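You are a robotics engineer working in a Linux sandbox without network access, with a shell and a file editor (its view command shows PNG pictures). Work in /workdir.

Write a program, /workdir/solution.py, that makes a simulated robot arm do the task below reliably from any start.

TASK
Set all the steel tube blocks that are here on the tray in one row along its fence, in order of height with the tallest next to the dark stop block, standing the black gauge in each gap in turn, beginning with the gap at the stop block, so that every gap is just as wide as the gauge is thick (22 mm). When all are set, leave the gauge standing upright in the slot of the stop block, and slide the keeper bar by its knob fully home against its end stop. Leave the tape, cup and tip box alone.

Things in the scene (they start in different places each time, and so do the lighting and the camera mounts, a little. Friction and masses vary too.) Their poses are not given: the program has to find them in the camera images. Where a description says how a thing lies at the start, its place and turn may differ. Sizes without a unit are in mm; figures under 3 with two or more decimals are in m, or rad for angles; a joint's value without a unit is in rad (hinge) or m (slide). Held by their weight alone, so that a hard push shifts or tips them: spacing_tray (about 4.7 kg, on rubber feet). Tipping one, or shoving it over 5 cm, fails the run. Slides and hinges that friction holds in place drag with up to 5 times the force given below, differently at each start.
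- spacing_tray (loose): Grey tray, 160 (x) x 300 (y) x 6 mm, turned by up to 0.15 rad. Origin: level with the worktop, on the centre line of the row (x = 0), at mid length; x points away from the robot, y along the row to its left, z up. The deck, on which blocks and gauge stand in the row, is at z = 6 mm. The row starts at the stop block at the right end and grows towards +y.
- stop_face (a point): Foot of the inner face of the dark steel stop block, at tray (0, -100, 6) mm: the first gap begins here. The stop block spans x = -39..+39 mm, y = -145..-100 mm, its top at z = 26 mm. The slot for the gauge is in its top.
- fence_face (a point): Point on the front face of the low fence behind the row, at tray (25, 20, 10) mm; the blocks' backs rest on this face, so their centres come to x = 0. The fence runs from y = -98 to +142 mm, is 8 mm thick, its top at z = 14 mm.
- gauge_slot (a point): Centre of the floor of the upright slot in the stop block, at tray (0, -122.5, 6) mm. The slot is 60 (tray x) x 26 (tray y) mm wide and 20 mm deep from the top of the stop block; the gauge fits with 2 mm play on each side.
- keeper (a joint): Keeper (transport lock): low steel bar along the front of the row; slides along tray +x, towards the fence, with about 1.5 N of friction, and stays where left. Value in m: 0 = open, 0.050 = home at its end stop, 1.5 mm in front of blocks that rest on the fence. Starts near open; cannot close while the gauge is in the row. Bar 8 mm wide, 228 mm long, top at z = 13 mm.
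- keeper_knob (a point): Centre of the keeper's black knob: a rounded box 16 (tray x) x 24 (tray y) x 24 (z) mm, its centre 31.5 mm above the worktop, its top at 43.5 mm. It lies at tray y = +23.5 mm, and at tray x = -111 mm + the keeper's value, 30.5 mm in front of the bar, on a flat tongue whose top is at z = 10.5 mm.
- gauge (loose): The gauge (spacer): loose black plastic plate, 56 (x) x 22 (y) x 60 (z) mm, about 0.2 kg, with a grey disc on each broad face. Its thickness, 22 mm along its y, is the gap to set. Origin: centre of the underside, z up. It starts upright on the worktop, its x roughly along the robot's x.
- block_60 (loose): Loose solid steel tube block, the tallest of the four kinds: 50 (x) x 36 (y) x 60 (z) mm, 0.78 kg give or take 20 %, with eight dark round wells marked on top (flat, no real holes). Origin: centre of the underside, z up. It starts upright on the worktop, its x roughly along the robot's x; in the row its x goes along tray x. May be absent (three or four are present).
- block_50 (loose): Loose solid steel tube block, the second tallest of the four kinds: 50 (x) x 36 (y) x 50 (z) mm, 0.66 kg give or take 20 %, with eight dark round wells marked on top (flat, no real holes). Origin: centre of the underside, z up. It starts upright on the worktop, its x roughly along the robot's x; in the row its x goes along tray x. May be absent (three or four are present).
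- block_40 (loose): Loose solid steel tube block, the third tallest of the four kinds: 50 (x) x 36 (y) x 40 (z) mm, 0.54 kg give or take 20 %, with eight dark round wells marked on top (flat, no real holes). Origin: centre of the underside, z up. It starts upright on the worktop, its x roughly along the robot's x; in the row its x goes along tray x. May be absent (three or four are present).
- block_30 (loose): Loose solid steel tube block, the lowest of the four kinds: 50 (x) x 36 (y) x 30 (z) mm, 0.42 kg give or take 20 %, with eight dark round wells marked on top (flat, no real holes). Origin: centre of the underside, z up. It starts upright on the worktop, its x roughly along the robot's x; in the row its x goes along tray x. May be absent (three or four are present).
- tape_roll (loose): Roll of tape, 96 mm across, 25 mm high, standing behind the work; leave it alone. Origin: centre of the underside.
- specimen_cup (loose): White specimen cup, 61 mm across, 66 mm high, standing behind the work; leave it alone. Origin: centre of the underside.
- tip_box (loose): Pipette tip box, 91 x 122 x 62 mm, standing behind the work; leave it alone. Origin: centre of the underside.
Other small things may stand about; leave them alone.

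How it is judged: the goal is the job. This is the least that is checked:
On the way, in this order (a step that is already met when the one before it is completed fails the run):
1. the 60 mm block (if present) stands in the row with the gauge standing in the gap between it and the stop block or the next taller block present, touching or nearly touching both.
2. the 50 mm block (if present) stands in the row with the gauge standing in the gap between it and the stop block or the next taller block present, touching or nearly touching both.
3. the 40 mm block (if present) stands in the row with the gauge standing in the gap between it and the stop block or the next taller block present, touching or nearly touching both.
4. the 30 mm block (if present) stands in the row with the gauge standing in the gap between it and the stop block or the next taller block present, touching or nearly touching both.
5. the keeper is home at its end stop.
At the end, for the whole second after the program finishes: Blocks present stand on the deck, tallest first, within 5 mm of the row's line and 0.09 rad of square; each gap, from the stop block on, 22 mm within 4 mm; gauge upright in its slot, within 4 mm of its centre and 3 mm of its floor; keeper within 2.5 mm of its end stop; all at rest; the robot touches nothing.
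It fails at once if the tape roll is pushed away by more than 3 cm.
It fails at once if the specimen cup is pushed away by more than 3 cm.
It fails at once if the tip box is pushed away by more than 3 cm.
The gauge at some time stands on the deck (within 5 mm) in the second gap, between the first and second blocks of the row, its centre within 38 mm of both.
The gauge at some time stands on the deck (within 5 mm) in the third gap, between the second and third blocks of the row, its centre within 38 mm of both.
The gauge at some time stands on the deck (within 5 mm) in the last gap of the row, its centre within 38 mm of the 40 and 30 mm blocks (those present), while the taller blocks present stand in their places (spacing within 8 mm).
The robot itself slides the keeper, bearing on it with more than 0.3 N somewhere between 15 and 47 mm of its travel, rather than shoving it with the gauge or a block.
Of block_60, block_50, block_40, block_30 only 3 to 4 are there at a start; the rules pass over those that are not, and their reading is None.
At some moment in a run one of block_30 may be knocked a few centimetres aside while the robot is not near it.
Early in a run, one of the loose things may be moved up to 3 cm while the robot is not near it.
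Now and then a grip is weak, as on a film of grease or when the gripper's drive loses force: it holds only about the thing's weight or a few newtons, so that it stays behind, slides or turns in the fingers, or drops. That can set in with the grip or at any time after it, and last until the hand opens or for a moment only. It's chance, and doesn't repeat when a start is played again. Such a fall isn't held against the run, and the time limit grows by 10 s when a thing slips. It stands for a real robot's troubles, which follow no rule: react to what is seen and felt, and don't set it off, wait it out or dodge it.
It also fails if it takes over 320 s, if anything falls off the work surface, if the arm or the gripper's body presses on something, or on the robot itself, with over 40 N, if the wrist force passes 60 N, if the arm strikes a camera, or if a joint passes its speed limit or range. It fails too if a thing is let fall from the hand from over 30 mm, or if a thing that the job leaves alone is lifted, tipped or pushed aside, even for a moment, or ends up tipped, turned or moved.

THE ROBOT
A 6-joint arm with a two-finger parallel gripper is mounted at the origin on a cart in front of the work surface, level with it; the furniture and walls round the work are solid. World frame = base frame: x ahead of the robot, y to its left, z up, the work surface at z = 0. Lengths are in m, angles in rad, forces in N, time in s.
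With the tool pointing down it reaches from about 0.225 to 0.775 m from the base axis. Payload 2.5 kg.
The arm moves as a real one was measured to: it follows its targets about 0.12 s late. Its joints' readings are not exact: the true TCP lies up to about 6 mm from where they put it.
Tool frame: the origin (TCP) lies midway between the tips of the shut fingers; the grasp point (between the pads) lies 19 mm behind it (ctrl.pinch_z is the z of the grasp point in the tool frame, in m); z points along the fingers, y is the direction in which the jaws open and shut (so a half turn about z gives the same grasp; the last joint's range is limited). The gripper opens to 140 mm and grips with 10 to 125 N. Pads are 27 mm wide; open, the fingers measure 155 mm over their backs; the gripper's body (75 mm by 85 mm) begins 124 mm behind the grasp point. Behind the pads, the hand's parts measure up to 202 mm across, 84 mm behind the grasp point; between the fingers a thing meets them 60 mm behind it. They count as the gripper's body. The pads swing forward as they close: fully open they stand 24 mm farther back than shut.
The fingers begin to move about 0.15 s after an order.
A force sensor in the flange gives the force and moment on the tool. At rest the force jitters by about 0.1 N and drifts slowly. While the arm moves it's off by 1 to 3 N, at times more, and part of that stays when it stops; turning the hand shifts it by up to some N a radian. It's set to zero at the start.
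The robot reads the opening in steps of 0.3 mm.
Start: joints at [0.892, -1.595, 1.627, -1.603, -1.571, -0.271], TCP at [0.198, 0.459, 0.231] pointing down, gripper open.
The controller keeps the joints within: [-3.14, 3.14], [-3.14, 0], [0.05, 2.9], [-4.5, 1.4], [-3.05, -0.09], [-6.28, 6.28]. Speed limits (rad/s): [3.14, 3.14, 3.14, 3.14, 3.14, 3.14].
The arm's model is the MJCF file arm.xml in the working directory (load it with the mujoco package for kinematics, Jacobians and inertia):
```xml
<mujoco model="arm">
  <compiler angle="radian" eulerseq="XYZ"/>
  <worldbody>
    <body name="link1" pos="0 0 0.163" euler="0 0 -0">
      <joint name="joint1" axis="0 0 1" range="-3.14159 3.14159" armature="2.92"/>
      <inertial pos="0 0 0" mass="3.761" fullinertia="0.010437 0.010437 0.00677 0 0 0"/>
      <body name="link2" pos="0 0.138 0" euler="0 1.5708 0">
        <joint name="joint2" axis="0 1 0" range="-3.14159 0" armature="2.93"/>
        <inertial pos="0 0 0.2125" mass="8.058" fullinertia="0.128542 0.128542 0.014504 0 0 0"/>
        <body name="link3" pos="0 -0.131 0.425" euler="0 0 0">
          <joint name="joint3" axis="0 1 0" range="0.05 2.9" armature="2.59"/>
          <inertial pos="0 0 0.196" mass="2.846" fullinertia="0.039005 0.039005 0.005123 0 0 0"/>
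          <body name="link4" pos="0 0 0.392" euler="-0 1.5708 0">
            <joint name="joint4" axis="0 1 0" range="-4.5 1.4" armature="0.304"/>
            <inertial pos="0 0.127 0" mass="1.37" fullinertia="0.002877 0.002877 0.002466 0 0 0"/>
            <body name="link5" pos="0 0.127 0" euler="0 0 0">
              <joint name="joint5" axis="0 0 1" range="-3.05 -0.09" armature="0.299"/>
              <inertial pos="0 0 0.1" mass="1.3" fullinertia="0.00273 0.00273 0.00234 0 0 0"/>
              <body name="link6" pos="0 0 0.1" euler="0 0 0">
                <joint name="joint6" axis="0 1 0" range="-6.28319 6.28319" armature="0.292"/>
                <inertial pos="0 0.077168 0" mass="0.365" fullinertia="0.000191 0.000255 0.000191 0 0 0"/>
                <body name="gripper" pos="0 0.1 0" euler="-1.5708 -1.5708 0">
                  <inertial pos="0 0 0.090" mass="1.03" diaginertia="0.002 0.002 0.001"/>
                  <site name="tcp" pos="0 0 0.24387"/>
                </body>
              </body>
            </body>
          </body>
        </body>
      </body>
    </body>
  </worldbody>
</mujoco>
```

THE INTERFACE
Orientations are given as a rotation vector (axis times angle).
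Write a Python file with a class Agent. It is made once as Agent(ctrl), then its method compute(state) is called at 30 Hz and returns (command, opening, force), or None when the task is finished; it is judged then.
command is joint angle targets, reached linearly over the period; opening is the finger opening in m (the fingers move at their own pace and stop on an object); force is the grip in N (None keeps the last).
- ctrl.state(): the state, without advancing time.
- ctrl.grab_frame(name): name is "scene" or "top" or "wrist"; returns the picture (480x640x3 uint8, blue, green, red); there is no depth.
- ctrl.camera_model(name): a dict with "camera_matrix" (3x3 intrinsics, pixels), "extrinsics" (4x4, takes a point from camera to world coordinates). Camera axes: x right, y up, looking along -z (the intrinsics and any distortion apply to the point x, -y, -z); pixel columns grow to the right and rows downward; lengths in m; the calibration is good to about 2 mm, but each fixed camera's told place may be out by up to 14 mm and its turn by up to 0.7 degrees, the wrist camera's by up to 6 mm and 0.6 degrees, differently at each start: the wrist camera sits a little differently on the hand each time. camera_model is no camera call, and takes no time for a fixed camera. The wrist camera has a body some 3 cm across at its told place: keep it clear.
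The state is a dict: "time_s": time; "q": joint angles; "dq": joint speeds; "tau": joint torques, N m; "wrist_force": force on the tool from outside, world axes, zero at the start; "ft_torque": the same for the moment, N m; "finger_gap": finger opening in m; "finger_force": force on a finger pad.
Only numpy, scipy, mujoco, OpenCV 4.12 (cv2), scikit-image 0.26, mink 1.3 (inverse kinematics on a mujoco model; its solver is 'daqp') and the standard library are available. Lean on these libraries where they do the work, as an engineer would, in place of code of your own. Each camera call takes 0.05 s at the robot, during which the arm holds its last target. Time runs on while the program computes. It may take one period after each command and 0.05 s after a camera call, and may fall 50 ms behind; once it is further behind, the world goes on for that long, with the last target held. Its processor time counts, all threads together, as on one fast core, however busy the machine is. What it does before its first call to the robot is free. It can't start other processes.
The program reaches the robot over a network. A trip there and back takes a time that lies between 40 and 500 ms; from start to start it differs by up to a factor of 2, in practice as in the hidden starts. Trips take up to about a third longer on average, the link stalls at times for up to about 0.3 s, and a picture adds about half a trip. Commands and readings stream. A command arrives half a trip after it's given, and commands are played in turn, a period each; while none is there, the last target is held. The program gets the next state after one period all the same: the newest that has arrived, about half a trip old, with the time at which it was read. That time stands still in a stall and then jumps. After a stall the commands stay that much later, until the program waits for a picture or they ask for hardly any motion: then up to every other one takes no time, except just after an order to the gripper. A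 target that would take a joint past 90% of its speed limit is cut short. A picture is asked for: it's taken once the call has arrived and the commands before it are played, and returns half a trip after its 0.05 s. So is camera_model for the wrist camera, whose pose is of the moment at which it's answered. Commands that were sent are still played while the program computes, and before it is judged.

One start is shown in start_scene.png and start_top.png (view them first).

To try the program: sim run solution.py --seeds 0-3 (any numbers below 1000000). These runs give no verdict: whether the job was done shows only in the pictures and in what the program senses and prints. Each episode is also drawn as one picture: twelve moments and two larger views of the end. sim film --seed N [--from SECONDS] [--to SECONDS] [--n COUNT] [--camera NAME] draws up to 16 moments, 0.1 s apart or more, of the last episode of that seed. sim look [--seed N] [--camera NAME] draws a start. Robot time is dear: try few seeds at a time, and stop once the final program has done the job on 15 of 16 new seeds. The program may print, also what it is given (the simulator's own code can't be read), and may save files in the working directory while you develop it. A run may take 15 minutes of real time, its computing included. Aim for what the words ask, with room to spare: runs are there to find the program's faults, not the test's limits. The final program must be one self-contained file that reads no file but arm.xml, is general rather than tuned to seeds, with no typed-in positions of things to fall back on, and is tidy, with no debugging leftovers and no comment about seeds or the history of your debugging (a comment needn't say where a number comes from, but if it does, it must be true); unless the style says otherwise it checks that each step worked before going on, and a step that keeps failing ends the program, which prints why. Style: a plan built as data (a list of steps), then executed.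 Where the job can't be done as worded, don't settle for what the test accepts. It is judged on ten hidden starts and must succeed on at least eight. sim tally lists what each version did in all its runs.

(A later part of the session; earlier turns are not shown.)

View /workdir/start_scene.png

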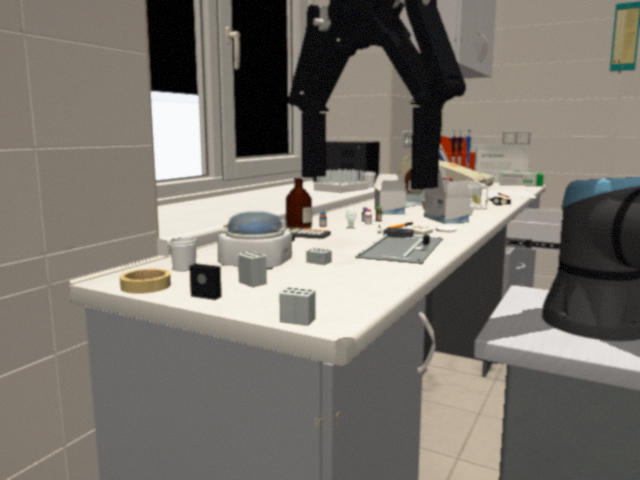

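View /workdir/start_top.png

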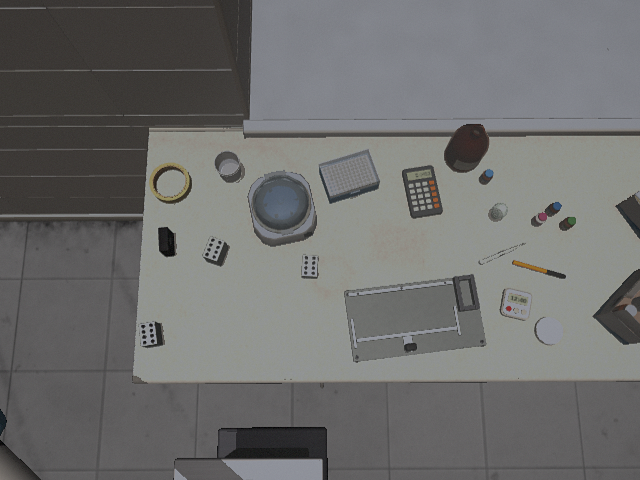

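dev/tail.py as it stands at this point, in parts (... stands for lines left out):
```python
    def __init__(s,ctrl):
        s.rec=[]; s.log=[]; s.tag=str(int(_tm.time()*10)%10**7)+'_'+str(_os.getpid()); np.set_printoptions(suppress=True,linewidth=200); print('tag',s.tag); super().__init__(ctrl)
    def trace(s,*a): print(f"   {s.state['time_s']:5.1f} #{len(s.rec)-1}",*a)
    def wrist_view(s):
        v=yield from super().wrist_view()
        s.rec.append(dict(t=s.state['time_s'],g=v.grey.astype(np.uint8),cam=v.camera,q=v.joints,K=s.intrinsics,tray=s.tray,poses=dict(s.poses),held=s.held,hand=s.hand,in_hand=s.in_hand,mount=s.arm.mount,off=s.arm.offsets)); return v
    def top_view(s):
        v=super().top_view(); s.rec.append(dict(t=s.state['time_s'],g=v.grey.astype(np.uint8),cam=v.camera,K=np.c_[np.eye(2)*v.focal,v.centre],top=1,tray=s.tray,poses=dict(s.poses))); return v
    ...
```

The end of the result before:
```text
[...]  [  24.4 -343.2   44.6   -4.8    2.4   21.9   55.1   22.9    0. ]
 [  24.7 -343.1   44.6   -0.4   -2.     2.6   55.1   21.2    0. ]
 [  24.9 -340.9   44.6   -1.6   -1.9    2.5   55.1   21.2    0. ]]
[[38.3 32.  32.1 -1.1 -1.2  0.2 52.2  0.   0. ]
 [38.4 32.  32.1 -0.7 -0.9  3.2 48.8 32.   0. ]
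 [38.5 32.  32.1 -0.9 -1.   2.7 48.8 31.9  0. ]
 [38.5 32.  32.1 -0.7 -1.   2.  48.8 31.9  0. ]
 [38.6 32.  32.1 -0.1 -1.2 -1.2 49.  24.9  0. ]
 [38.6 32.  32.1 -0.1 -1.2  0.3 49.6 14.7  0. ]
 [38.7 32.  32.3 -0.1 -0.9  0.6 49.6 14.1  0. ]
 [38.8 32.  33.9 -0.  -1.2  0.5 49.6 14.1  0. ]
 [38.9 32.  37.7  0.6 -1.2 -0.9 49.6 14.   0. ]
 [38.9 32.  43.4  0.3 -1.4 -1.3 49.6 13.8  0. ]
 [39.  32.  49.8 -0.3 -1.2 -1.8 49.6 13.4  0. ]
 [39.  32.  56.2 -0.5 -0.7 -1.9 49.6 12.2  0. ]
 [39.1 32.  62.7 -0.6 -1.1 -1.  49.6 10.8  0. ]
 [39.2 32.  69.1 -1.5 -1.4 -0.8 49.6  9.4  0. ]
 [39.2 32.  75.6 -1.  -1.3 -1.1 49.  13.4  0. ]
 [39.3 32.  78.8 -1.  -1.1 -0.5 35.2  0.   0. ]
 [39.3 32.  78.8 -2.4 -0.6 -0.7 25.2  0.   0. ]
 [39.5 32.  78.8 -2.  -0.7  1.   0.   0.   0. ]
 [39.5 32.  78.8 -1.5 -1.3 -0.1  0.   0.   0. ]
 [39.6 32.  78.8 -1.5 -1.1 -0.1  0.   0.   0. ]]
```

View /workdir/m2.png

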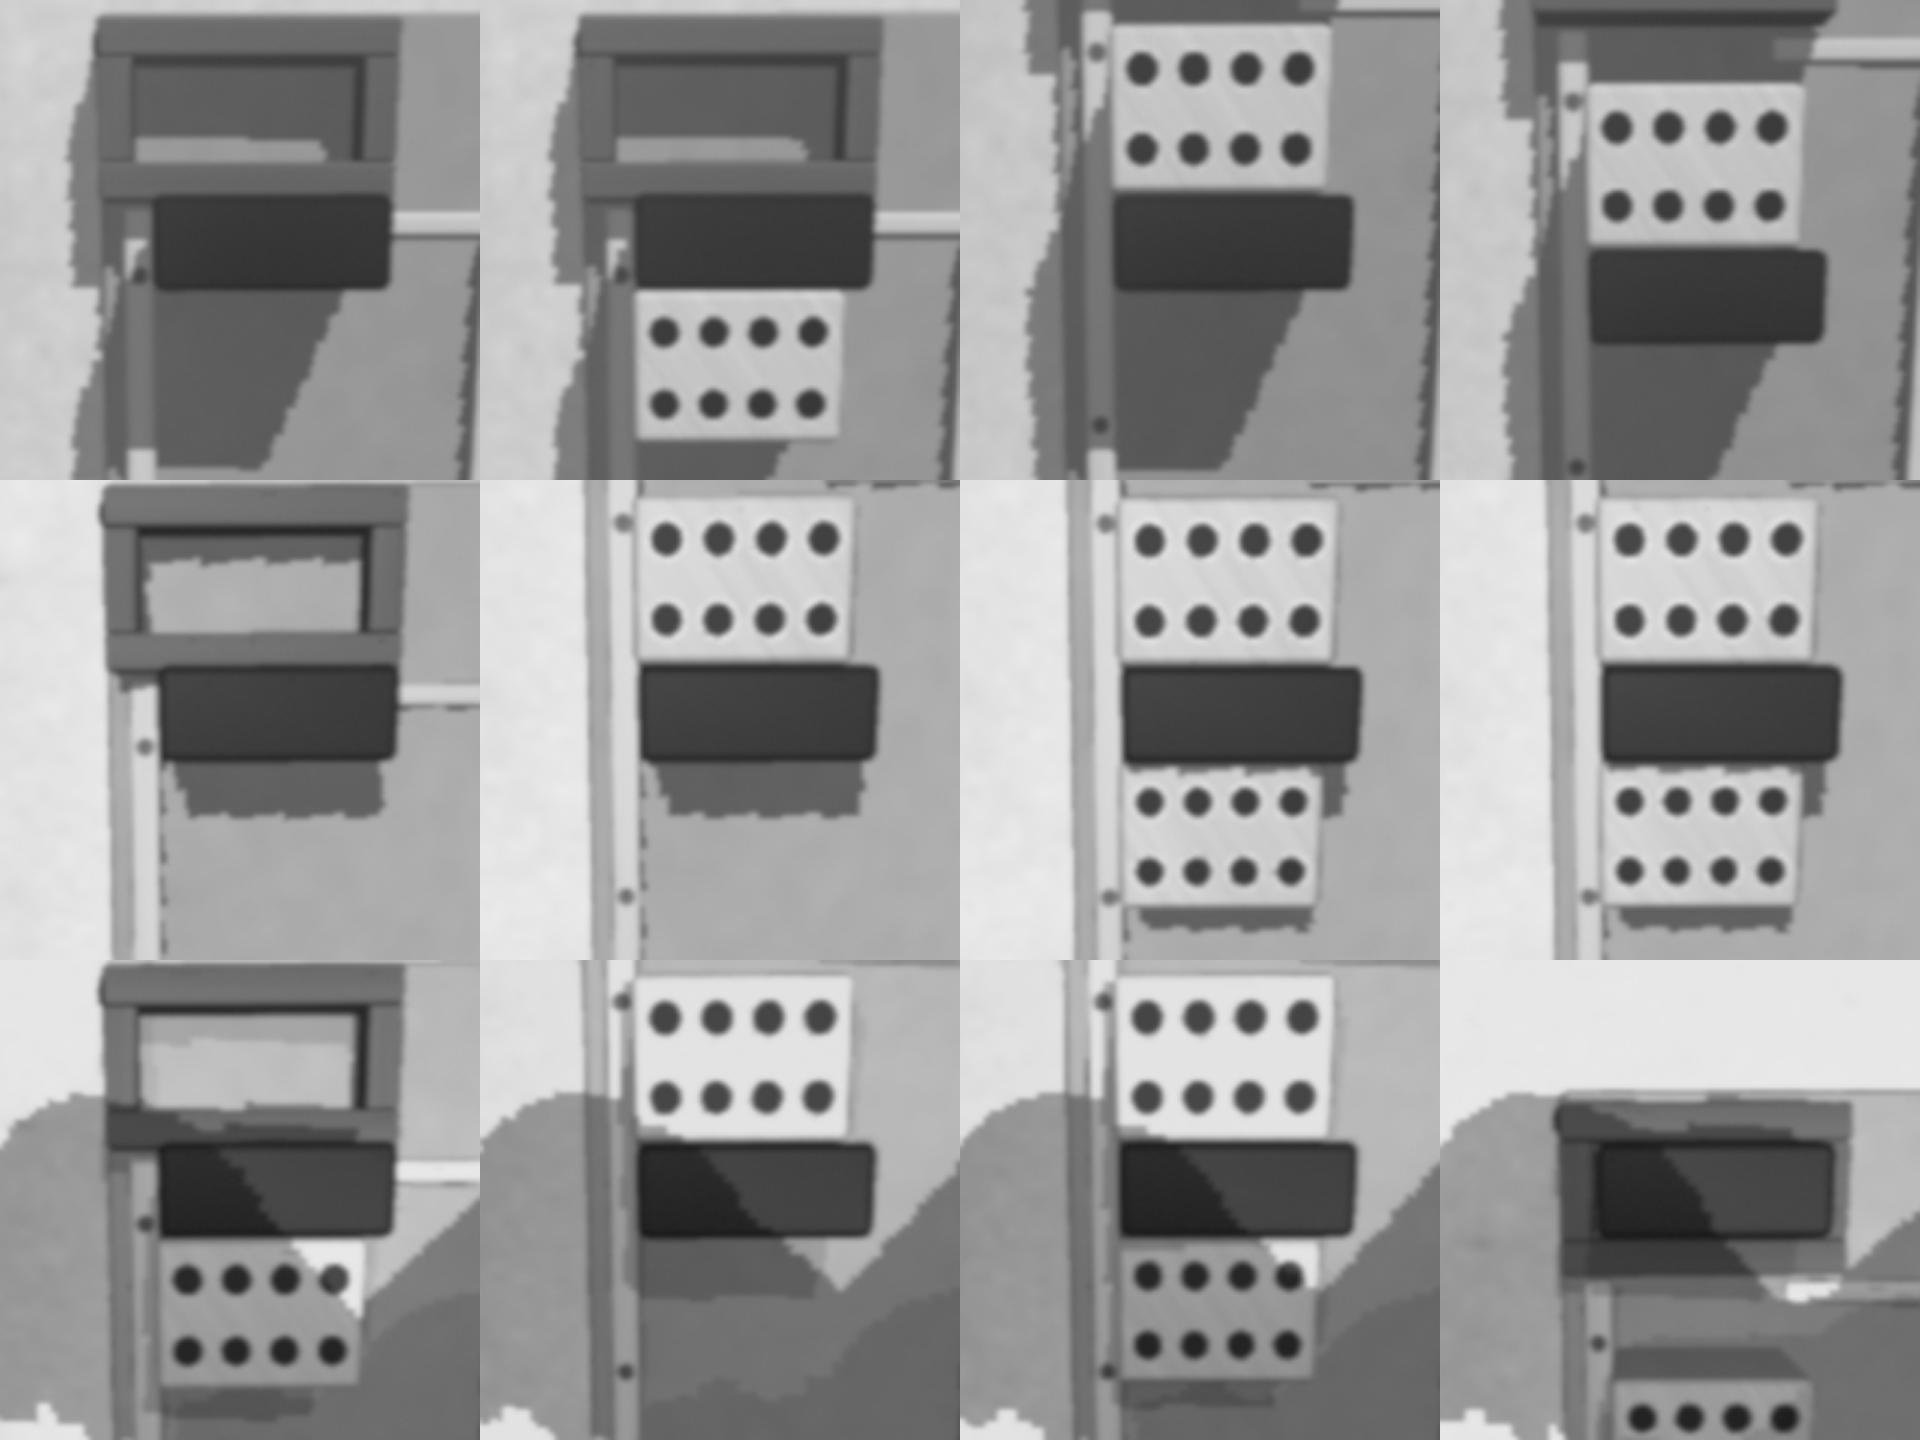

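```bash
cd /workdir/dev; python - <<'E'
def sub(s,a,b):
    assert s.count(a)==1,(s.count(a),a); return s.replace(a,b)
def between(s,a,b,new):
    i=s.index(a); j=s.index(b,i); return s[:i]+new+s[j:]
s=open('p1.py').read()
s=sub(s,"38 * MM, 9 * MM","39 * MM, 9 * MM")
s=sub(s,"(contrast - 0.1) / 0.3","(contrast - 0.05) / 0.2")
s=sub(s,"- offsets + v[3]\n","- offsets + np.where(ends, v[3], v[4])\n")
s=sub(s,"start = np.r_[centre, pose[3], 0]","start = np.r_[centre, pose[3], 0, 0]")
s=sub(s,"(50, 50, 1, 1)]","(50, 50, 1, 0.5, 0.5)]")
s=sub(s,"x_scale=(MM, MM, 0.03, 1)","x_scale=(MM, MM, 0.03, 1, 1)")
s=sub(s,"support = trust * (np.abs(errors(found) - found[3] / 2) < 1)\n    return pose, min(support[ends].mean(), support[~ends].mean())",
 "agreeing = trust * (np.abs(errors(np.r_[found[:3], np.clip(found[3:], -0.8, 0.8)])) < 0.9)\n    return pose, min(agreeing[ends].mean(), agreeing[~ends].mean())")
s=sub(s,'''def distance_to_box(''','''def footprint(size):
    """A grid of points over the underside of a box."""
    return np.array(list(product(np.linspace(-0.5, 0.5, 9), np.linspace(-0.5, 0.5, 5), (0,)))) * size


def distance_to_box(''')
s=sub(s,"KEEPER_HOME = 50 * MM\n","KEEPER_HOME = 50 * MM\nBAR_OPEN_X = -80.5 * MM\n")
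s=sub(s,"        drawing, _ = draw_boxes(boxes, background, yaw, cell, half_size)\n        drawing = band_pass(drawing)\n","        drawing = band_pass(draw_boxes(boxes, background, yaw, cell, half_size))\n")
s=sub(s,"+ 20), half\n","+ 20)\n")
s=sub(s,"""        scores.append(cv2.filter2D(np.clip(plan, -band * 40, band * 40), -1, drawing / np.sum(drawing ** 2),
                                   borderType=cv2.BORDER_CONSTANT))""","""        scores.append(cv2.filter2D(plan, -1, drawing / np.sum(drawing ** 2), borderType=cv2.BORDER_CONSTANT))""")
s=sub(s,"plan = band_pass(plan)","plan = np.clip(band_pass(plan), -strongest, strongest)")
s=sub(s,"half_size, band):","half_size, band, strongest):")
s=sub(s,"200 * MM), 6 * MM)","200 * MM), 6 * MM, 0.24)")
s=sub(s,"70 * MM), 20 * MM)","70 * MM), 20 * MM, 0.8)")
s=sub(s,"def __init__(self, grey, intrinsics, camera, joints=None):","def __init__(self, grey, intrinsics, camera, joints=None):")
s=sub(s,"self.focal, self.centre = intrinsics[0, 0], intrinsics[:2, 2]","self.intrinsics = intrinsics\n        self.focal, self.centre = intrinsics[0, 0], intrinsics[:2, 2]")
s=sub(s,"""    view = views[0]
    view = View(np.max([v.grey for v in views], axis=0), np.c_[np.eye(2) * view.focal, view.centre], mount)""","""    view = View(np.max([v.grey for v in views], axis=0), views[0].intrinsics, mount)""")
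open('p1.py','w').write(s)
E
cat > p2.py <<'E'


# ---------------------------------------------------------------- the plan's steps

@dataclass(frozen=True)
class Stand:
    """Stand a thing in the row after a block (None: the stop block), slack further on than its place."""
    thing: str
    after: str | None
    slack: float = 0.0


@dataclass(frozen=True)
class Stow:
    """Stand the gauge in its slot."""


@dataclass(frozen=True)
class Keeper:
    """Slide the keeper home, or open."""
    home: bool


@dataclass(frozen=True)
class Inspect:
    """Look over the whole row."""


@dataclass(frozen=True)
class Reseat:
    """Move a thing that may stand askew, or is hemmed in, to free, flat ground."""
    thing: str


# Heights of the TCP for travelling and for wide views; heights of a carried thing's underside.
HOVER, OVERVIEW = 110 * MM, 160 * MM
CARRY_HEIGHT, LANE_HEIGHT = 35 * MM, 32 * MM
# The gauge passes the blocks along this line in front of them, where it has not far to fall.
LANE_X = -57 * MM
# Relative to its place, a thing comes down here, slides home just above the deck and is let go.
APPROACH = np.array([-1, 6, 14, 0]) * MM
SLIDE_HEIGHT, RELEASE_HEIGHT = 1.2 * MM, 0.4 * MM
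ASIDE = 15 * MM
FINGER_PLAY = 12 * MM
FAST, NEAR, SLOW, CREEP = 0.4, 0.1, 0.03, 0.012
TURN_RATE = 1.3
FORCE_LIMIT = 20
TRIES = 5


class Agent:
    def __init__(self, ctrl):
        self.ctrl = ctrl
        self.arm = Arm()
        self.state = ctrl.state()
        self.joints = np.array(self.state["q"])
        self.hand = self.home = self.arm.hand(self.joints)
        self.opening, self.force = FULL_OPEN, 20
        self.rest_force = np.zeros(3)
        self.intrinsics = None
        self.last_view = None

        self.tray = None
        self.tray_checked = False
        self.keeper = 0.0
        self.poses = {}         # where each thing was last seen
        self.row = []           # the blocks present, tallest first
        self.vacated = {}       # the places on the worktop that blocks were taken from
        self.gauged = set()     # blocks that have been set against the gauge
        self.unsure = set()     # things that may need reseating
        self.held = None
        self.grip = None        # pose of the hand relative to the held thing
        self.program = self.run()

    def compute(self, state):
        self.state = state
        try:
            next(self.program)
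        except StopIteration:
            return None
        return self.joints, self.opening, self.force

    def say(self, text):
        print(f"[{self.state['time_s']:5.1f} s] {text}")

    # ------------------------------------------------------------ planning and execution

    def run(self):
        actions = {Stand: self.stand, Stow: self.stow, Keeper: self.slide_keeper,
                   Inspect: self.inspect, Reseat: self.reseat}
        try:
            yield from self.survey()
        except Trouble as trouble:
            self.say(f"Stopped in the survey: {trouble}.")
            return
        failures = Counter()
        while True:
            try:
                for step in self.make_plan():
                    yield from actions[type(step)](step)
            except Trouble as trouble:
                failures[step] += 1
                self.say(f"{step}: {trouble}.")
                yield from self.recover()
                if failures[step] >= TRIES:
                    self.say(f"Stopped: {step} failed {TRIES} times.")
                    return
            else:
                if isinstance(step, Inspect):
                    self.say("Done: the row is set, the gauge stowed and the keeper home.")
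                    return

    def make_plan(self):
        """The steps that are still needed, given where things were last seen."""
        unlock = [Keeper(home=False)] if self.keeper > KEEPER_HOME / 2 else []
        if self.unsure:
            return unlock + [Reseat(thing) for thing in sorted(self.unsure)]
        plan = []
        for block, after in self.neighbours():
            set_block, set_gauge = Stand(block, after), Stand(GAUGE, after)
            if block in self.gauged:
                if not self.is_met(set_block, 2 * MM):
                    plan.append(set_block)
                continue
            if plan or not self.is_met(set_gauge, 1.5 * MM):
                regrip = self.needs_regrip(after, plan)
                if self.is_in_the_way(block, set_gauge):
                    plan.append(Stand(block, after, ASIDE))
                if regrip:
                    plan.append(Stand(GAUGE, after, ASIDE))
                plan.append(set_gauge)
            plan.append(set_block)
        if plan or not self.is_stowed():
            plan = unlock + plan + [Stow()]
        if plan or self.keeper < KEEPER_HOME - 1 * MM:
            plan += [Inspect(), Keeper(home=True)]
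        return plan + [Inspect()]

    def neighbours(self):
        """Each block with the one before it in the row."""
        return list(zip(self.row, [None] + self.row))

    def needs_regrip(self, after, plan):
        """The pads are wider than the gauge is thick, so they stick out on one side. Beside a block as tall
        as the gauge that must be the far side, which differs between the gaps before and behind that block."""
        if after is None:
            return False
        if Stand(GAUGE, None) in plan or Stand(after, None) in plan:
            return SIZE[after][2] == SIZE[GAUGE][2]
        grip = self.choose_grip(GAUGE)
        return not plan and grip is not None and grip[1] < 0

    def is_in_the_way(self, block, step):
        room = footprint(SIZE[GAUGE] + (0, ASIDE - 3 * MM, 0)) + (0, ASIDE / 2, 0)
        return distance_to_box(place(self.target(step), room), self.poses[block], SIZE[block]).min() < 0

    def face(self, block):
        """Tray y of the side of a set block (None: the stop block) on which the next gap begins."""
        return STOP_Y if block is None else relative(self.tray, self.poses[block])[1] + SIZE[block][1] / 2

    def target(self, step):
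        size = SIZE[step.thing]
        gap, off_fence = (0.1 * MM, 0.8 * MM) if step.thing == GAUGE else (SIZE[GAUGE][1] + 0.1 * MM, 0.2 * MM)
        y = self.face(step.after) + gap + size[1] / 2 + step.slack
        return compose(self.tray, (FENCE_X - size[0] / 2 - off_fence, y, DECK, 0))

    def is_met(self, step, tolerance):
        error = np.abs(relative(self.target(step), self.poses[step.thing]))
        across = 2 * tolerance if step.thing == GAUGE else tolerance
        return bool(np.all(error < (across, tolerance, 2 * MM, tolerance / (40 * MM))))

    def slot(self):
        return compose(self.tray, (0, SLOT_Y, DECK, 0))

    def is_stowed(self):
        return np.linalg.norm(relative(self.slot(), self.poses[GAUGE])[:3]) < 3 * MM

    def check_row(self):
        """A set block that has moved is put back; if it is the last one so far, its gap is gauged again."""
        for block, after in self.neighbours():
            if block in self.gauged and not self.is_met(Stand(block, after), 2 * MM):
                if not self.gauged & set(self.row[self.row.index(block) + 1:]):
                    self.gauged.remove(block)
                self.doubt(block)
                raise Trouble(f"{block} is out of place")

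    def doubt(self, thing):
        """Have a thing reseated unless it clearly stands flat on the worktop, in the row or in the slot."""
        pose, size = self.poses[thing], SIZE[thing]
        x, y = relative(self.tray, place_pose(pose, footprint(size))).T[:2]
        off_tray = distance_to_box(place(pose, footprint(size)), *self.tray_box(TRAY_X, TRAY_Y, DECK)).min() > 14 * MM
        in_row = (x.min() > -45 * MM and x.max() < FENCE_X + 1.5 * MM
                  and y.min() > STOP_Y - 1.5 * MM and y.mean() < TRAY_Y[1] - 12 * MM)
        level = abs(pose[2] - self.support(pose)) < 1 * MM
        if not (level and (off_tray or in_row or thing == GAUGE and self.is_stowed())):
            self.unsure.add(thing)

    # ------------------------------------------------------------ the steps

    def stand(self, step):
        thing = step.thing
        yield from self.pick(thing)
        if not self.on_tray(self.poses[thing]):
            yield from self.carry_to_tray()
        target = self.target(step)
        yield from self.carry_on_tray(compose(target, APPROACH))
        yield from self.check_hold()
        yield from self.bring(compose(target, (*APPROACH[:2], SLIDE_HEIGHT, 0)), SLOW)
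        yield from self.bring(compose(target, (0, 0, SLIDE_HEIGHT, 0)), CREEP)
        yield from self.bring(compose(target, (0, 0, RELEASE_HEIGHT, 0)), CREEP)
        yield from self.release()
        yield from self.locate(thing)
        if not self.is_met(step, 2.5 * MM if step.slack else 1.2 * MM):
            self.doubt(thing)
            raise Trouble(f"{thing} missed its place")
        if thing != GAUGE and not step.slack and thing not in self.gauged:
            yield from self.locate(GAUGE)
            if not self.is_met(Stand(GAUGE, step.after), 1.5 * MM):
                raise Trouble("the gauge does not fill the gap")
            self.gauged.add(thing)
            self.say(f"{thing} set, gap {(self.face(thing) - SIZE[thing][1] - self.face(step.after)) / MM:.1f} mm.")
        self.check_row()

    def stow(self, _step):
        yield from self.pick(GAUGE)
        if not self.on_tray(self.poses[GAUGE]):
            yield from self.carry_to_tray()
        yield from self.carry_on_tray(compose(self.slot(), (0, 0, STOP_TOP - DECK + 10 * MM, 0)))
        yield from self.check_hold()
        yield from self.bring(compose(self.slot(), (0, 0, SLIDE_HEIGHT, 0)), SLOW)
        yield from self.bring(compose(self.slot(), (0, 0, RELEASE_HEIGHT, 0)), CREEP)
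        yield from self.release()
        yield from self.locate(GAUGE)
        if not self.is_stowed():
            self.doubt(GAUGE)
            raise Trouble("the gauge is not in its slot")

    def slide_keeper(self, step):
        """Push the knob with the shut fingers; at the home end, on until the stop is felt."""
        way = 1 if step.home else -1

        def behind_knob(value, z=24 * MM):
            x = KNOB_OPEN[0] + value - way * (KNOB_SIZE[0] / 2 + PAD_THICKNESS)
            return compose(self.tray, (x, KNOB_OPEN[1], z, 0))

        self.opening, self.force = 0, 60
        yield from self.locate_keeper()
        start, end = self.keeper - way * 4 * MM, KEEPER_HOME - 1.5 * MM if step.home else 3 * MM
        yield from self.move(behind_knob(start, HOVER), FAST)
        yield from self.wait_for(lambda: self.state["finger_gap"] < 1 * MM, "the fingers to shut")
        yield from self.move(behind_knob(start), NEAR)
        yield from self.move(behind_knob(end), SLOW, limit=1.5 * FORCE_LIMIT)
        if step.home:
            yield from self.wrist_view(tare=False)
            drag = self.felt()
            for end in KEEPER_HOME + np.arange(0, 4, 0.5) * MM:
                yield from self.move(behind_knob(end), CREEP, limit=1.5 * FORCE_LIMIT)
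                yield from self.wrist_view(tare=False)
                self.trace("push", np.round(self.felt(), 1))
                if (drag - self.felt()) @ turn(self.tray[3])[:, 0] > 4:
                    break
        yield from self.move(behind_knob(end - way * 5 * MM), SLOW, limit=np.inf)
        yield from self.locate_keeper()
        if self.keeper < KEEPER_HOME - 1 * MM if step.home else self.keeper > 10 * MM:
            raise Trouble(f"the keeper stands at {self.keeper / MM:.1f} mm")

    def inspect(self, _step):
        middle = (STOP_Y + self.face(self.row[-1])) / 2
        view = yield from self.look_at(compose(self.tray, (0, middle, 0, 0)), OVERVIEW)
        seen = self.note_blocks(view)
        for block, after in self.neighbours():
            if block not in seen or not self.is_met(Stand(block, after), 2 * MM):
                yield from self.locate(block)
        self.check_row()

    def reseat(self, step):
        yield from self.pick(step.thing, any_way=True)
        yield from self.put_down()
        yield from self.locate(step.thing)
        self.unsure.remove(step.thing)

    def recover(self):
        """Put down what is still held, lift the hand clear and look again at what may have moved."""
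        thing = self.held
        try:
            yield from self.wrist_view(tare=False)
            if thing and self.is_gripped():
                yield from self.put_down()
                thing = None
        except Trouble as trouble:
            self.say(f"While putting {thing} down: {trouble}.")
        lost, self.held = self.held, None
        try:
            if self.state["finger_gap"] > 10 * MM:
                yield from self.open_fingers(max(self.opening, self.state["finger_gap"] + FINGER_PLAY * (self.opening == 0)))
            yield from self.rise()
            if lost:
                yield from self.locate(lost)
                self.unsure.discard(lost)
                self.doubt(lost)
            if lost != GAUGE and self.on_tray(self.poses[GAUGE]):
                yield from self.locate(GAUGE)
        except Trouble as trouble:
            self.say(f"While looking again: {trouble}.")

    # ------------------------------------------------------------ what stands where

    def on_tray(self, pose):
        return distance_to_box(pose, *self.tray_box(TRAY_X, TRAY_Y, DECK)) < 0

    def support(self, pose):
        return DECK if self.on_tray(pose) else 0.0

    def tray_box(self, xs, ys, top):
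        """Pose and size of a part of the tray."""
        return compose(self.tray, (np.mean(xs), np.mean(ys), 0, 0)), np.array([np.ptp(xs), np.ptp(ys), top])

    def knob(self, value):
        return compose(self.tray, KNOB_OPEN + (value, 0, 0, 0))

    def obstacles(self, thing):
        """Pose and size of every known box but this thing."""
        bar = BAR_OPEN_X + self.keeper
        return [(pose, SIZE[name]) for name, pose in self.poses.items() if name != thing] + [
            (self.knob(self.keeper), KNOB_SIZE),
            self.tray_box((-39 * MM, 39 * MM), (-145 * MM, STOP_Y), STOP_TOP),
            self.tray_box((FENCE_X, FENCE_X + 8 * MM), (-98 * MM, 142 * MM), 14 * MM),
            self.tray_box((bar - 4 * MM, bar + 4 * MM), (-91 * MM, 137 * MM), 13 * MM)]

    def free_spot(self, thing):
        """The nearest flat place with room for a thing that may hang askew."""
        spots = [compose(self.tray, (-12 * MM, y, DECK, 0)) for y in np.arange(-70, 121, 10) * MM]
        spots += [compose(self.slot(), (-74 * MM, -2 * MM, 0, 0))] if thing == GAUGE else []
        spots += list(self.vacated.values())
        room = footprint(SIZE[thing] + (8 * MM, 32 * MM, 0))

        def cost(spot):
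            clearance = min(distance_to_box(place(spot, room), *box).min() for box in self.obstacles(thing))
            return np.linalg.norm(spot[:2] - self.hand[:2]) - 100 * min(clearance, 0)

        return min(spots, key=cost)

    def choose_grip(self, thing, any_way=False):
        """A pose of the hand relative to the thing that keeps the fingers clear of the others, or None.
        The jaws close across the thing's x, or if any_way is set and that has no room, across its y."""
        size, pose = SIZE[thing], self.poses[thing]
        if thing == GAUGE:
            shifts, depths = np.array([4, -4]) * MM, np.array([22, 17, 12, 8]) * MM
        else:
            shifts, depths = np.array([0, 3, -3]) * MM, (min(26 * MM, size[2] - 12 * MM), 16 * MM, 8 * MM)
        options = [(0, shift, depth, 0) for shift, depth in product(shifts, depths)]
        if any_way:
            options = [o for o in options if o[2] > 12 * MM] + [(0, 0, depth, np.pi / 2) for depth in depths] + options
        for x, y, depth, yaw in options:
            width, tips = size[1 if yaw else 0], pose[2] + size[2] - depth
            grip = np.array([x, y, size[2] - depth - tip_setback(width), yaw])
            sweep = width / 2 + np.linspace(0, FINGER_PLAY / 2 + PAD_THICKNESS, 5)
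            fingers = np.array(list(product(np.r_[sweep, -sweep], np.linspace(-0.5, 0.5, 7) * PAD_WIDTH, (0,))))
            points = place(compose(pose, grip), fingers)
            if all(other[2] + box[2] < tips - 1.5 * MM or distance_to_box(points, other, box).min() > 0.5 * MM
                   for other, box in self.obstacles(thing)):
                return grip
        return None

    def clear_height(self, start, goal):
        """How high the held thing's underside must be on a straight leg. Things on the worktop get a wide
        berth, as they may have been moved since they were seen."""
        rim = footprint(SIZE[self.held] + (2 * PAD_THICKNESS, 2 * PAD_THICKNESS if self.grip[3] else 0, 0))
        swept = np.array([place(pose, rim) for pose in np.linspace(start, goal, 40)])
        tops = [pose[2] + box[2] + 6 * MM for pose, box in self.obstacles(self.held)
                if distance_to_box(swept, pose, box).min() < (3 * MM if self.on_tray(pose) else 33 * MM)]
        return max(tops + [DECK + APPROACH[2] if self.on_tray(start) and self.on_tray(goal) else CARRY_HEIGHT])

    # ------------------------------------------------------------ handling

    def grip_width(self):
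        return SIZE[self.held][1 if self.grip[3] else 0]

    def is_gripped(self):
        return abs(self.state["finger_gap"] - self.grip_width()) < 3.5 * MM

    def held_pose(self):
        return compose(self.hand, relative(self.grip, np.zeros(4)))

    def pick(self, thing, any_way=False):
        self.opening = SIZE[thing][0] + FINGER_PLAY
        yield from self.locate(thing)
        pose, grip = self.poses[thing], self.choose_grip(thing, any_way)
        if grip is None:
            self.unsure.add(thing)
            raise Trouble(f"there is no room for the fingers beside {thing}")
        if thing != GAUGE and not any_way and not self.on_tray(pose):
            self.vacated.setdefault(thing, pose)
        width, hand = SIZE[thing][1 if grip[3] else 0], compose(pose, grip)
        self.opening = width + FINGER_PLAY
        yield from self.move(np.r_[hand[:2], max(HOVER - 20 * MM, hand[2] + 30 * MM), hand[3]], FAST)
        yield from self.wait_for(lambda: abs(self.state["finger_gap"] - self.opening) < 2 * MM, "the fingers to open")
        yield from self.move(hand, NEAR)
        yield from self.wait(0.2)
        # A light grip lets the thing slide before a push on it gets hard.
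        self.opening, self.force = 0, 14 if thing == GAUGE else 22
        self.held, self.grip = thing, grip
        yield from self.wait_for(lambda: self.state["finger_gap"] < width + 3 * MM, "the fingers to close")
        yield from self.wait(0.25)
        self.trace("grip", thing, np.round(grip / MM, 1))

    def bring(self, pose, speed, limit=FORCE_LIMIT):
        """Move the held thing straight to a pose."""
        yield from self.move(compose(pose, self.grip), speed, limit)

    def carry(self, goal, margin=0.0):
        """Take the held thing to above a pose, no higher than what lies on the way asks."""
        here = self.held_pose()
        height = max(goal[2], self.clear_height(here, goal) + margin)
        if not -1 * MM < here[2] - height < 20 * MM:
            yield from self.bring(np.r_[here[:2], height, here[3]], NEAR)
        if np.linalg.norm(goal[:2] - here[:2]) > 0.5 * MM or abs(goal[3] - here[3]) > 0.01:
            yield from self.bring(np.r_[goal[:2], height, goal[3]], 0.14 if self.held == GAUGE else 0.22)

    def carry_to_tray(self):
        """From the worktop to just before the row's open end, first coming forward from the things behind."""
        start = self.held_pose()
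        gate = compose(self.tray, (-4 * MM, TRAY_Y[1] + SIZE[self.held][1] / 2 + 12 * MM, 0, 0))
        if start[0] > gate[0] + 10 * MM:
            yield from self.carry(np.r_[gate[0], start[1], gate[2:]])
        yield from self.carry(gate)
        if not self.tray_checked:
            yield from self.check_tray()

    def carry_on_tray(self, goal):
        start = self.held_pose()
        here, there = relative(self.tray, start), relative(self.tray, goal)
        lane_is_free = KNOB_OPEN[0] + self.keeper + (KNOB_SIZE[0] + SIZE[GAUGE][0]) / 2 < LANE_X - 3 * MM
        passes_blocks = self.clear_height(start, goal) > LANE_HEIGHT + 1 * MM and abs(here[1] - there[1]) > 30 * MM
        row_is_tidy = all(abs(relative(self.tray, pose)[0]) < 2 * MM for name, pose in self.poses.items()
                          if name != GAUGE and self.on_tray(pose))
        if self.held == GAUGE and self.on_tray(start) and passes_blocks and lane_is_free and row_is_tidy:
            height = max(LANE_HEIGHT, goal[2])
            yield from self.bring(np.r_[start[:2], height, start[3]], NEAR)
            for x, y in ((LANE_X, here[1]), (LANE_X, there[1]), there[:2]):
                yield from self.bring(compose(self.tray, (x, y, height, 0)), 0.12)
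        else:
            yield from self.carry(goal)
        if self.held_pose()[2] > goal[2] + 0.1 * MM:
            yield from self.bring(goal, NEAR)

    def check_hold(self):
        """See how the held thing sits in the fingers. A small slide is allowed for; more is trouble."""
        view = yield from self.wrist_view()
        thing, expected = self.held, self.held_pose()
        if thing == GAUGE:
            offset = disc_offset(view, expected)
        else:
            offset = wells_offset(view, expected + (0, 0, SIZE[thing][2], 0))
        self.trace("hold", thing, offset and round(offset / MM, 1))
        if offset is None or not -6 * MM < offset < 5 * MM:
            raise Trouble(f"{thing} has slipped in the fingers")
        self.grip = self.grip - (0, 0, min(offset, 0), 0)

    def put_down(self):
        """Lower a thing that may sit badly in the hand onto a free spot, by feel."""
        spot, sag = self.free_spot(self.held), 22 * MM
        yield from self.carry(spot, sag)
        yield from self.bring(spot + (0, 0, sag, 0), NEAR / 2)
        yield from self.wrist_view(tare=False)
        rest, self.rest_force = self.rest_force, self.state["wrist_force"]
        try:
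            yield from self.bring(spot + (0, 0, 1.5 * MM, 0), CREEP / 2, limit=7)
        except Contact:
            pass
        finally:
            self.rest_force = rest
        thing = self.held
        yield from self.release()
        self.poses[thing] = spot

    def release(self):
        yield from self.wait(0.1)
        self.poses[self.held], width = self.held_pose(), self.grip_width()
        self.poses[self.held][2] = self.support(self.poses[self.held])
        self.trace("release", self.held, np.round(self.felt(), 1))
        self.held = None
        yield from self.open_fingers(width + FINGER_PLAY)
        yield from self.rise()

    def open_fingers(self, opening):
        self.opening = min(opening, FULL_OPEN)
        yield from self.wait_for(lambda: self.state["finger_gap"] > self.opening - 4 * MM, "the fingers to open")

    # ------------------------------------------------------------ looking

    def grab(self, name):
        return cv2.cvtColor(self.ctrl.grab_frame(name), cv2.COLOR_BGR2GRAY).astype(np.float32)

    def top_view(self):
        model = self.ctrl.camera_model("top")
        return View(self.grab("top"), model["camera_matrix"], model["extrinsics"])

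    def wrist_view(self, tare=True):
        """A picture taken with the arm at rest. Waiting for it also brings the readings up to date."""
        for _ in range(4):
            yield from self.wait(0.35)
            grey = self.grab("wrist")
            self.state = self.ctrl.state()
            if not tare or np.abs(self.state["q"] - self.joints).max() < 3e-4:
                break
        if tare and self.held is None:
            self.rest_force = np.array(self.state["wrist_force"])
        joints = np.array(self.state["q"])
        return View(grey, self.intrinsics, self.arm.camera(joints), joints)

    def look_at(self, pose, z=HOVER, yaw=None):
        """A picture from straight above a place."""
        yaw = self.tray[3] if yaw is None else yaw
        position = pose[:2] + (turn(yaw) @ (0, self.arm.mount[0, 3], 0))[:2]
        position *= min(1, 0.73 / np.linalg.norm(position))
        if self.last_view is None or np.abs(self.hand - np.r_[position, z, yaw]).max() > 2 * MM:
            yield from self.rise()
            yield from self.move(np.r_[position, z, yaw], FAST)
            self.last_view = yield from self.wrist_view()
        return self.last_view

    def survey(self):
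        """Find everything, and calibrate the wrist camera and the joints on what is seen."""
        model = self.ctrl.camera_model("wrist")
        self.intrinsics = model["camera_matrix"]
        self.arm.mount = np.linalg.inv(self.arm.tool(self.joints)) @ model["extrinsics"]
        top = self.top_view()
        self.tray = find_tray(top)
        gauge, blocks = find_gauge(top, self.support), [seen.pose for seen in find_wells(top)]
        if gauge is None or not blocks:
            raise Trouble("the top camera does not show the gauge and the blocks")
        self.poses[GAUGE] = gauge

        group = (np.min(blocks, axis=0) + np.max(blocks, axis=0)) / 2
        plate = compose(self.tray, (-30 * MM, -20 * MM, 0, 0))
        views = []
        for where, z, yaw in ((group, OVERVIEW + 30 * MM, np.pi / 2), (plate, OVERVIEW, np.pi / 2),
                              (plate, OVERVIEW, 0), (compose(plate, (0, -25 * MM, 0, 0)), HOVER, 0),
                              (group, OVERVIEW + 30 * MM, 0), (group, HOVER + 15 * MM, 0)):
            views.append((yield from self.look_at(where, z, yaw)))
        self.calibrate(views, tray_views=views[1:4])
        self.note_keeper(views[2])

        for view in views:
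            self.note_blocks(view)
        for pose in blocks:
            if all(np.linalg.norm(pose[:2] - self.poses[name][:2]) > 30 * MM for name in self.poses if name != GAUGE):
                self.note_blocks((yield from self.look_at(pose)))
        self.row = [block for block in BLOCKS if block in self.poses]
        if len(self.row) < max(3, len(blocks)):
            raise Trouble(f"of the blocks only {self.row} could be measured")
        self.say(f"Found {', '.join(self.row)}.")

    def calibrate(self, views, tray_views):
        told_mount = self.arm.mount
        screws = [seen for view in tray_views if (seen := find_screws(view, find_tray(view), 8 * MM))]
        if not screws:
            raise Trouble("the tray's screws were not found")
        wells = [seen for view in views for seen in find_wells(view)]
        fingertips = find_fingertips(views, told_mount)
        for gate in (12 * MM, 2 * MM):
            trays, tops = group_sightings(screws, gate), group_sightings(wells, gate)
            poses = self.arm.calibrate(told_mount, fingertips, trays + tops, grounded=len(trays))
            for view in views:
                view.camera = self.arm.camera(view.joints)
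            for seen in screws:
                seen.pose = seen.fit(z=0)
            for seen in wells:
                seen.pose = seen.fit()
        self.tray = next(pose for pose, track in zip(poses, trays) if track[-1] is screws[-1])
        self.hand = self.arm.hand(self.joints)
        self.trace("cal", [len(t) for t in trays + tops], np.round(poses[:, 2] / MM, 1), np.round(self.arm.offsets / MM, 1), np.round((self.arm.mount - told_mount)[:3, 3] / MM, 1), np.round(self.tray / MM))

    def check_tray(self):
        """From the tray's open end: see that its screws are still in place, or else measure it anew."""
        view = yield from self.wrist_view()
        if not find_screws(view, self.tray, 0.8 * MM, least=2):
            view = yield from self.look_at(compose(self.tray, (-20 * MM, -25 * MM, 0, 0)), OVERVIEW - 20 * MM)
            seen = find_screws(view, self.tray, 2 * MM) or find_screws(view, find_tray(view), 8 * MM)
            if not seen:
                raise Trouble("the tray's screws were not found")
            self.trace("tray moved", np.round((seen.pose - self.tray) / MM, 1))
            self.tray = seen.pose
            self.note_keeper(view)
        self.tray_checked = True

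    def note_blocks(self, view, sought=None):
        """Note the poses of the blocks in view, told apart by their heights, and return their names.
        Wells that fit no other block are taken for the sought one, which may be perched on something."""
        names, strays = [], []
        for seen in find_wells(view):
            ground = self.support(seen.pose)
            name = min(self.row or BLOCKS, key=lambda n: abs(seen.pose[2] - ground - SIZE[n][2]))
            nearby = not self.row or name == sought or np.linalg.norm(seen.pose[:2] - self.poses[name][:2]) < 70 * MM
            if nearby and abs(seen.pose[2] - ground - SIZE[name][2]) < 4 * MM:
                self.poses[name] = seen.fit(z=ground + SIZE[name][2]) - (0, 0, SIZE[name][2], 0)
                names.append(name)
            elif all(np.linalg.norm(seen.pose[:3] - self.poses[n][:3] - (0, 0, SIZE[n][2])) > 15 * MM
                     for n in self.row if n != sought):
                strays.append(seen.pose)
        if sought in self.row and sought not in names and strays:
            self.poses[sought] = strays[0] - (0, 0, SIZE[sought][2], 0)
            names.append(sought)
        return names

    def note_gauge(self, view):
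        """Note the pose of the gauge if it stands upright about where it was, on the ground or on a box."""
        last = self.poses[GAUGE]
        grounds = [self.support(last)] + [pose[2] + box[2] for pose, box in self.obstacles(GAUGE)
                                          if distance_to_box(last, pose, box) < 15 * MM]
        for z in grounds:
            pose, share = fit_dark_box(view, SIZE[GAUGE], np.r_[last[:2], z, last[3]])
            self.trace("gauge", np.round(relative(self.tray, pose) / MM, 1), round(share, 2), round(box_shade(view, SIZE[GAUGE], pose), 2))
            if share > 0.55:
                break
        else:
            pose = find_gauge(view, self.support, near=last)
        if pose is not None:
            self.poses[GAUGE] = pose
        return pose is not None

    def note_keeper(self, view):
        inner = box_corners(KNOB_SIZE * (0.7, 0.6, 1))
        darkest = min((self.knob(value) for value in np.arange(0, KEEPER_HOME + 3 * MM, 2 * MM)),
                      key=lambda pose: view.sample(view.project(place(pose, inner))).mean())
        pose, share = fit_dark_box(view, KNOB_SIZE, darkest, 4 * MM)
        self.keeper = relative(self.tray, pose)[0] - KNOB_OPEN[0]
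        self.trace("knob", round(share, 2), round(self.keeper / MM, 1))
        return share > 0.25

    def locate_keeper(self):
        view = yield from self.look_at(compose(self.knob(self.keeper), (-20 * MM, 0, 0, 0)))
        if not self.note_keeper(view):
            raise Trouble("the keeper's knob was not found")

    def locate(self, thing):
        """Measure a thing from straight above, searching for it if it is not where it was."""
        searched = False
        for _ in range(5):
            before = self.poses[thing]
            view = yield from self.look_at(before)
            found = thing in self.note_blocks(view, thing) or thing == GAUGE and self.note_gauge(view)
            if thing != GAUGE: self.trace(thing, found, np.round(relative(self.tray, self.poses[thing]) / MM, 1))
            if found:
                if np.linalg.norm(self.poses[thing][:2] - before[:2]) < (12 if thing == GAUGE else 40) * MM:
                    return
            elif thing == GAUGE and (yield from self.disc_confirms_gauge()):
                return
            elif searched:
                break
            else:
                searched = True
                yield from self.search(thing)
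        raise Trouble(f"{thing} was not found standing upright")

    def disc_confirms_gauge(self):
        """For when the gauge's outline is lost against something dark: is its disc where it should be?"""
        pose = self.poses[GAUGE]
        yield from self.move(np.r_[pose[:2], HOVER, pose[3]], FAST)
        offset = disc_offset((yield from self.wrist_view()), pose)
        self.trace("disc", offset)
        return offset is not None and abs(offset) < 4 * MM

    def search(self, thing):
        """Look for a lost thing with the top camera, the arm out of its way."""
        yield from self.move(np.r_[self.hand[:2], OVERVIEW, self.hand[3]], FAST)
        yield from self.move(np.r_[self.home[:3], self.hand[3]], FAST)
        yield from self.wait(0.3)
        top = self.top_view()
        if thing == GAUGE:
            pose = find_gauge(top, self.support)
        else:
            others = [self.poses[block] for block in self.row if block != thing]
            pose = max((seen.pose for seen in find_wells(top)), default=None,
                       key=lambda p: min(np.linalg.norm(p[:2] - other[:2]) for other in others))
        if pose is not None:
            self.poses[thing] = np.r_[pose[:2], self.support(pose), pose[3]]

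    # ------------------------------------------------------------ moving

    def felt(self):
        return self.state["wrist_force"] - self.rest_force

    def line(self, goal, speed):
        """Move the hand along a straight line with smooth ramps."""
        start = self.hand
        distance, angle = np.linalg.norm(goal[:3] - start[:3]), abs(goal[3] - start[3])
        cruise = max(distance / speed, angle / TURN_RATE)
        ramp = np.hanning(round(RATE * (0.3 + min(0.2, 2 * distance))))[1:-1]
        progress = np.cumsum(np.convolve(np.ones(int(cruise * RATE) + 1), ramp))
        self.last_view = None
        for share in progress / progress[-1]:
            self.hand = start + share * (goal - start)
            self.joints = self.arm.solve(self.hand, self.joints)
            yield

    def move(self, goal, speed, limit=FORCE_LIMIT):
        """A line that ends in Trouble if the held thing is lost, or if the hand meets a force and gives way."""
        for _ in self.line(goal, speed):
            yield
            if self.held:
                self.poses[self.held] = compose(self.arm.hand(self.state["q"]), relative(self.grip, np.zeros(4)))
                if not self.is_gripped():
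                    raise Trouble(f"{self.held} is not between the fingers")
            force = np.linalg.norm(self.felt())
            if force > limit:
                yield from self.line(self.arm.hand(self.state["q"]), max(speed, SLOW))
                raise Contact(f"the hand met a force of {force:.0f} N")

    def rise(self):
        if self.hand[2] < HOVER - 1 * MM:
            yield from self.line(np.r_[self.hand[:2], HOVER, self.hand[3]], 0.15)

    def wait(self, seconds):
        for _ in range(round(seconds * RATE)):
            yield

    def wait_for(self, condition, what, timeout=4):
        for _ in range(timeout * RATE):
            if condition():
                return
            yield
        raise Trouble(f"waited in vain for {what}")
E
python - <<'E'
def sub(s,a,b):
    assert s.count(a)==1,(s.count(a),a); return s.replace(a,b)
s=open('p2.py').read()
s=sub(s,"        x, y = relative(self.tray, place_pose(pose, footprint(size))).T[:2]\n","        x, y, _ = place(relative(self.tray, pose), footprint(size)).T\n")
# the held thing's last measured pose is tracked while moving; the on-tray test uses the hand
s=s.replace("if not self.on_tray(self.poses[thing]):\n            yield from self.carry_to_tray()","if not self.on_tray(self.held_pose()):\n            yield from self.carry_to_tray()")
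s=s.replace("if not self.on_tray(self.poses[GAUGE]):\n            yield from self.carry_to_tray()","if not self.on_tray(self.held_pose()):\n            yield from self.carry_to_tray()")
s=sub(s,'''        thing = self.held
        try:
            yield from self.wrist_view(tare=False)
            if thing and self.is_gripped():
                yield from self.put_down()
                thing = None
        except Trouble as trouble:
            self.say(f"While putting {thing} down: {trouble}.")
        lost, self.held = self.held, None
        try:
            if self.state["finger_gap"] > 10 * MM:
                yield from self.open_fingers(max(self.opening, self.state["finger_gap"] + FINGER_PLAY * (self.opening == 0)))
            yield from self.rise()
            if lost:
                yield from self.locate(lost)
                self.unsure.discard(lost)
                self.doubt(lost)
            if lost != GAUGE and''','''        thing = self.held
        try:
            yield from self.wrist_view(tare=False)
            if thing and self.is_gripped():
                yield from self.put_down()
        except Trouble as trouble:
            self.say(f"While putting {thing} down: {trouble}.")
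        lost, self.held = self.held, None
        try:
            if lost and self.state["finger_gap"] > 10 * MM:
                yield from self.open_fingers(self.state["finger_gap"] + FINGER_PLAY)
            yield from self.rise()
            if thing:
                yield from self.locate(thing)
                self.unsure.discard(thing)
            if lost:
                self.doubt(lost)
            if thing != GAUGE and''')
open('p2.py','w').write(s)
s=open('p1.py').read()
s=sub(s,'''    """A step did not go as planned."""
''','''    """A step did not go as planned."""


class Contact(Trouble):
    """The hand ran into something."""
''')
s=sub(s,'''def draw_boxes(''','''def wells_offset(view, top):
    """How far above its place the top of a held block appears; None if it is not seen or has turned."""
    for seen in find_wells(view, top[2]):
        fit = least_squares(lambda dz: seen.errors(top + (0, 0, dz[0], 0)), [0.0], x_scale=MM)
        if np.abs(fit.fun).mean() < 1:
            return fit.x[0]
    return None


def draw_boxes(''')
s=sub(s,'''tracks, heights):
        """Bundle adjustment of mount and offsets. A track is a list of sightings of one unmoved thing,
        whose z is given in heights or None. Returns the things' poses."""''','''tracks, grounded):
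        """Bundle adjustment of mount and offsets. A track is a list of sightings of one unmoved thing;
        the first grounded tracks have z = 0. Returns the things' poses."""''')
s=sub(s,"        known = [k for k, z in enumerate(heights) if z is not None]\n","")
s=sub(s,"""v[:11] / spread,
                                   [(poses[k, 2] - heights[k]) / (0.2 * MM) for k in known]])""","v[:11] / spread, poses[:grounded, 2] / (0.2 * MM)])")
s=sub(s,"exempt=4 + 11 + len(known))","exempt=fingertips[1].size + len(spread) + grounded)")
s=sub(s,"""        for view in views.values():
            view.camera = self.camera(view.joints)
""","")
open('p1.py','w').write(s)
s=open('tail.py').read()
s=s.replace("def wrist_view(s):","def wrist_view(s,tare=True):").replace("super().wrist_view()","super().wrist_view(tare)").replace("in_hand=s.in_hand","in_hand=None if s.grip is None else relative(s.grip,np.zeros(4))")
open('tail.py','w').write(s)
E
cat > t6.py <<'E'
from t1 import *
for t in sys.argv[1:] if 0 else ('2225424','2229007','2229009','2229008'):
  rec,log=pickle.load(open(glob.glob(f'data/run_{t}*')[0],'rb')); sh=[]; wo=[]; di=[]
  for i,x in enumerate(rec):
    if x.get('top') or i<7: continue
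    v=View(x['g'].astype(np.float32),x['K'],x['cam'])
    if x['held']=='gauge': di.append(disc_offset(v,compose(x['hand'],x['in_hand']))*1000)
    elif x['held']: wo.append(wells_offset(v,compose(x['hand'],x['in_hand'])+(0,0,SIZE[x['held']][2],0)))
    elif np.linalg.norm(x['poses']['gauge'][:2]-x['cam'][:2,3])<.03:
        p=x['poses']['gauge'].copy(); p[2]=round(p[2]/.006)*.006; p,s=fit_dark_box(v,SIZE[GAUGE],p); sh.append(s)
  print(t,np.array(sh)*100,'\n disc',np.array(di),'\n wells',[w and round(w*1000,1) for w in wo])
r=pickle.load(open(glob.glob('data/ex1*')[0],'rb'))
cv2.imwrite('../m.png',np.hstack([r[0]['im'],r[1]['im']]))
E
python t6.py
```

View /workdir/m.png

```text
2225424 [ 98.7 100.  100.   96.6  96.6 100.   98.7  98.7  93.1 100.   98.7  93.1 100.   93.3  55.2] 
 disc [-0.2 -0.2 -0.2 -0.2 -0.  -0.2  0.   0.2] 
 wells [np.float64(-0.8), np.float64(-0.6), np.float64(-0.7), np.float64(-0.6)]
2229007 [ 98.7  96.2  92.5 100.   93.5  94.6  94.6  94.6  94.6  94.6  94.6  93.2  94.6  94.6  94.6] 
 disc [-0.2 -0.   0.2  2.3] 
 wells [np.float64(-0.4)]
2229009 [ 32.7 100.  100.  100.  100.  100.  100.   94.8  93.5  92.2  93.5  90.9  76.6  76.6  77.9  67.5  77.9  83.1  70.1  75.3  81.8  76.6  74.   83.1
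  75.3  76.6  76.6  74.   84.4  75.3  75.3  80.5  77.9  83.1  76.6  71.4  74. ] 
 disc [-2.  -2.   0.7  1.   1. ] 
 wells [np.float64(-0.4), np.float64(-0.5), np.float64(-0.1), np.float64(-0.1), np.float64(-0.1), np.float64(-0.1)]
2229008 [100.  100.   97.4 100.   89.6  93.5  96.6  98.7  87.   98.7  86.2] 
 disc [0.2 0.2 0.5 0.7 1.2 0.5 0.7] 
 wells [np.float64(-0.3), np.float64(-0.8), np.float64(-0.4), np.float64(-0.6)]
```

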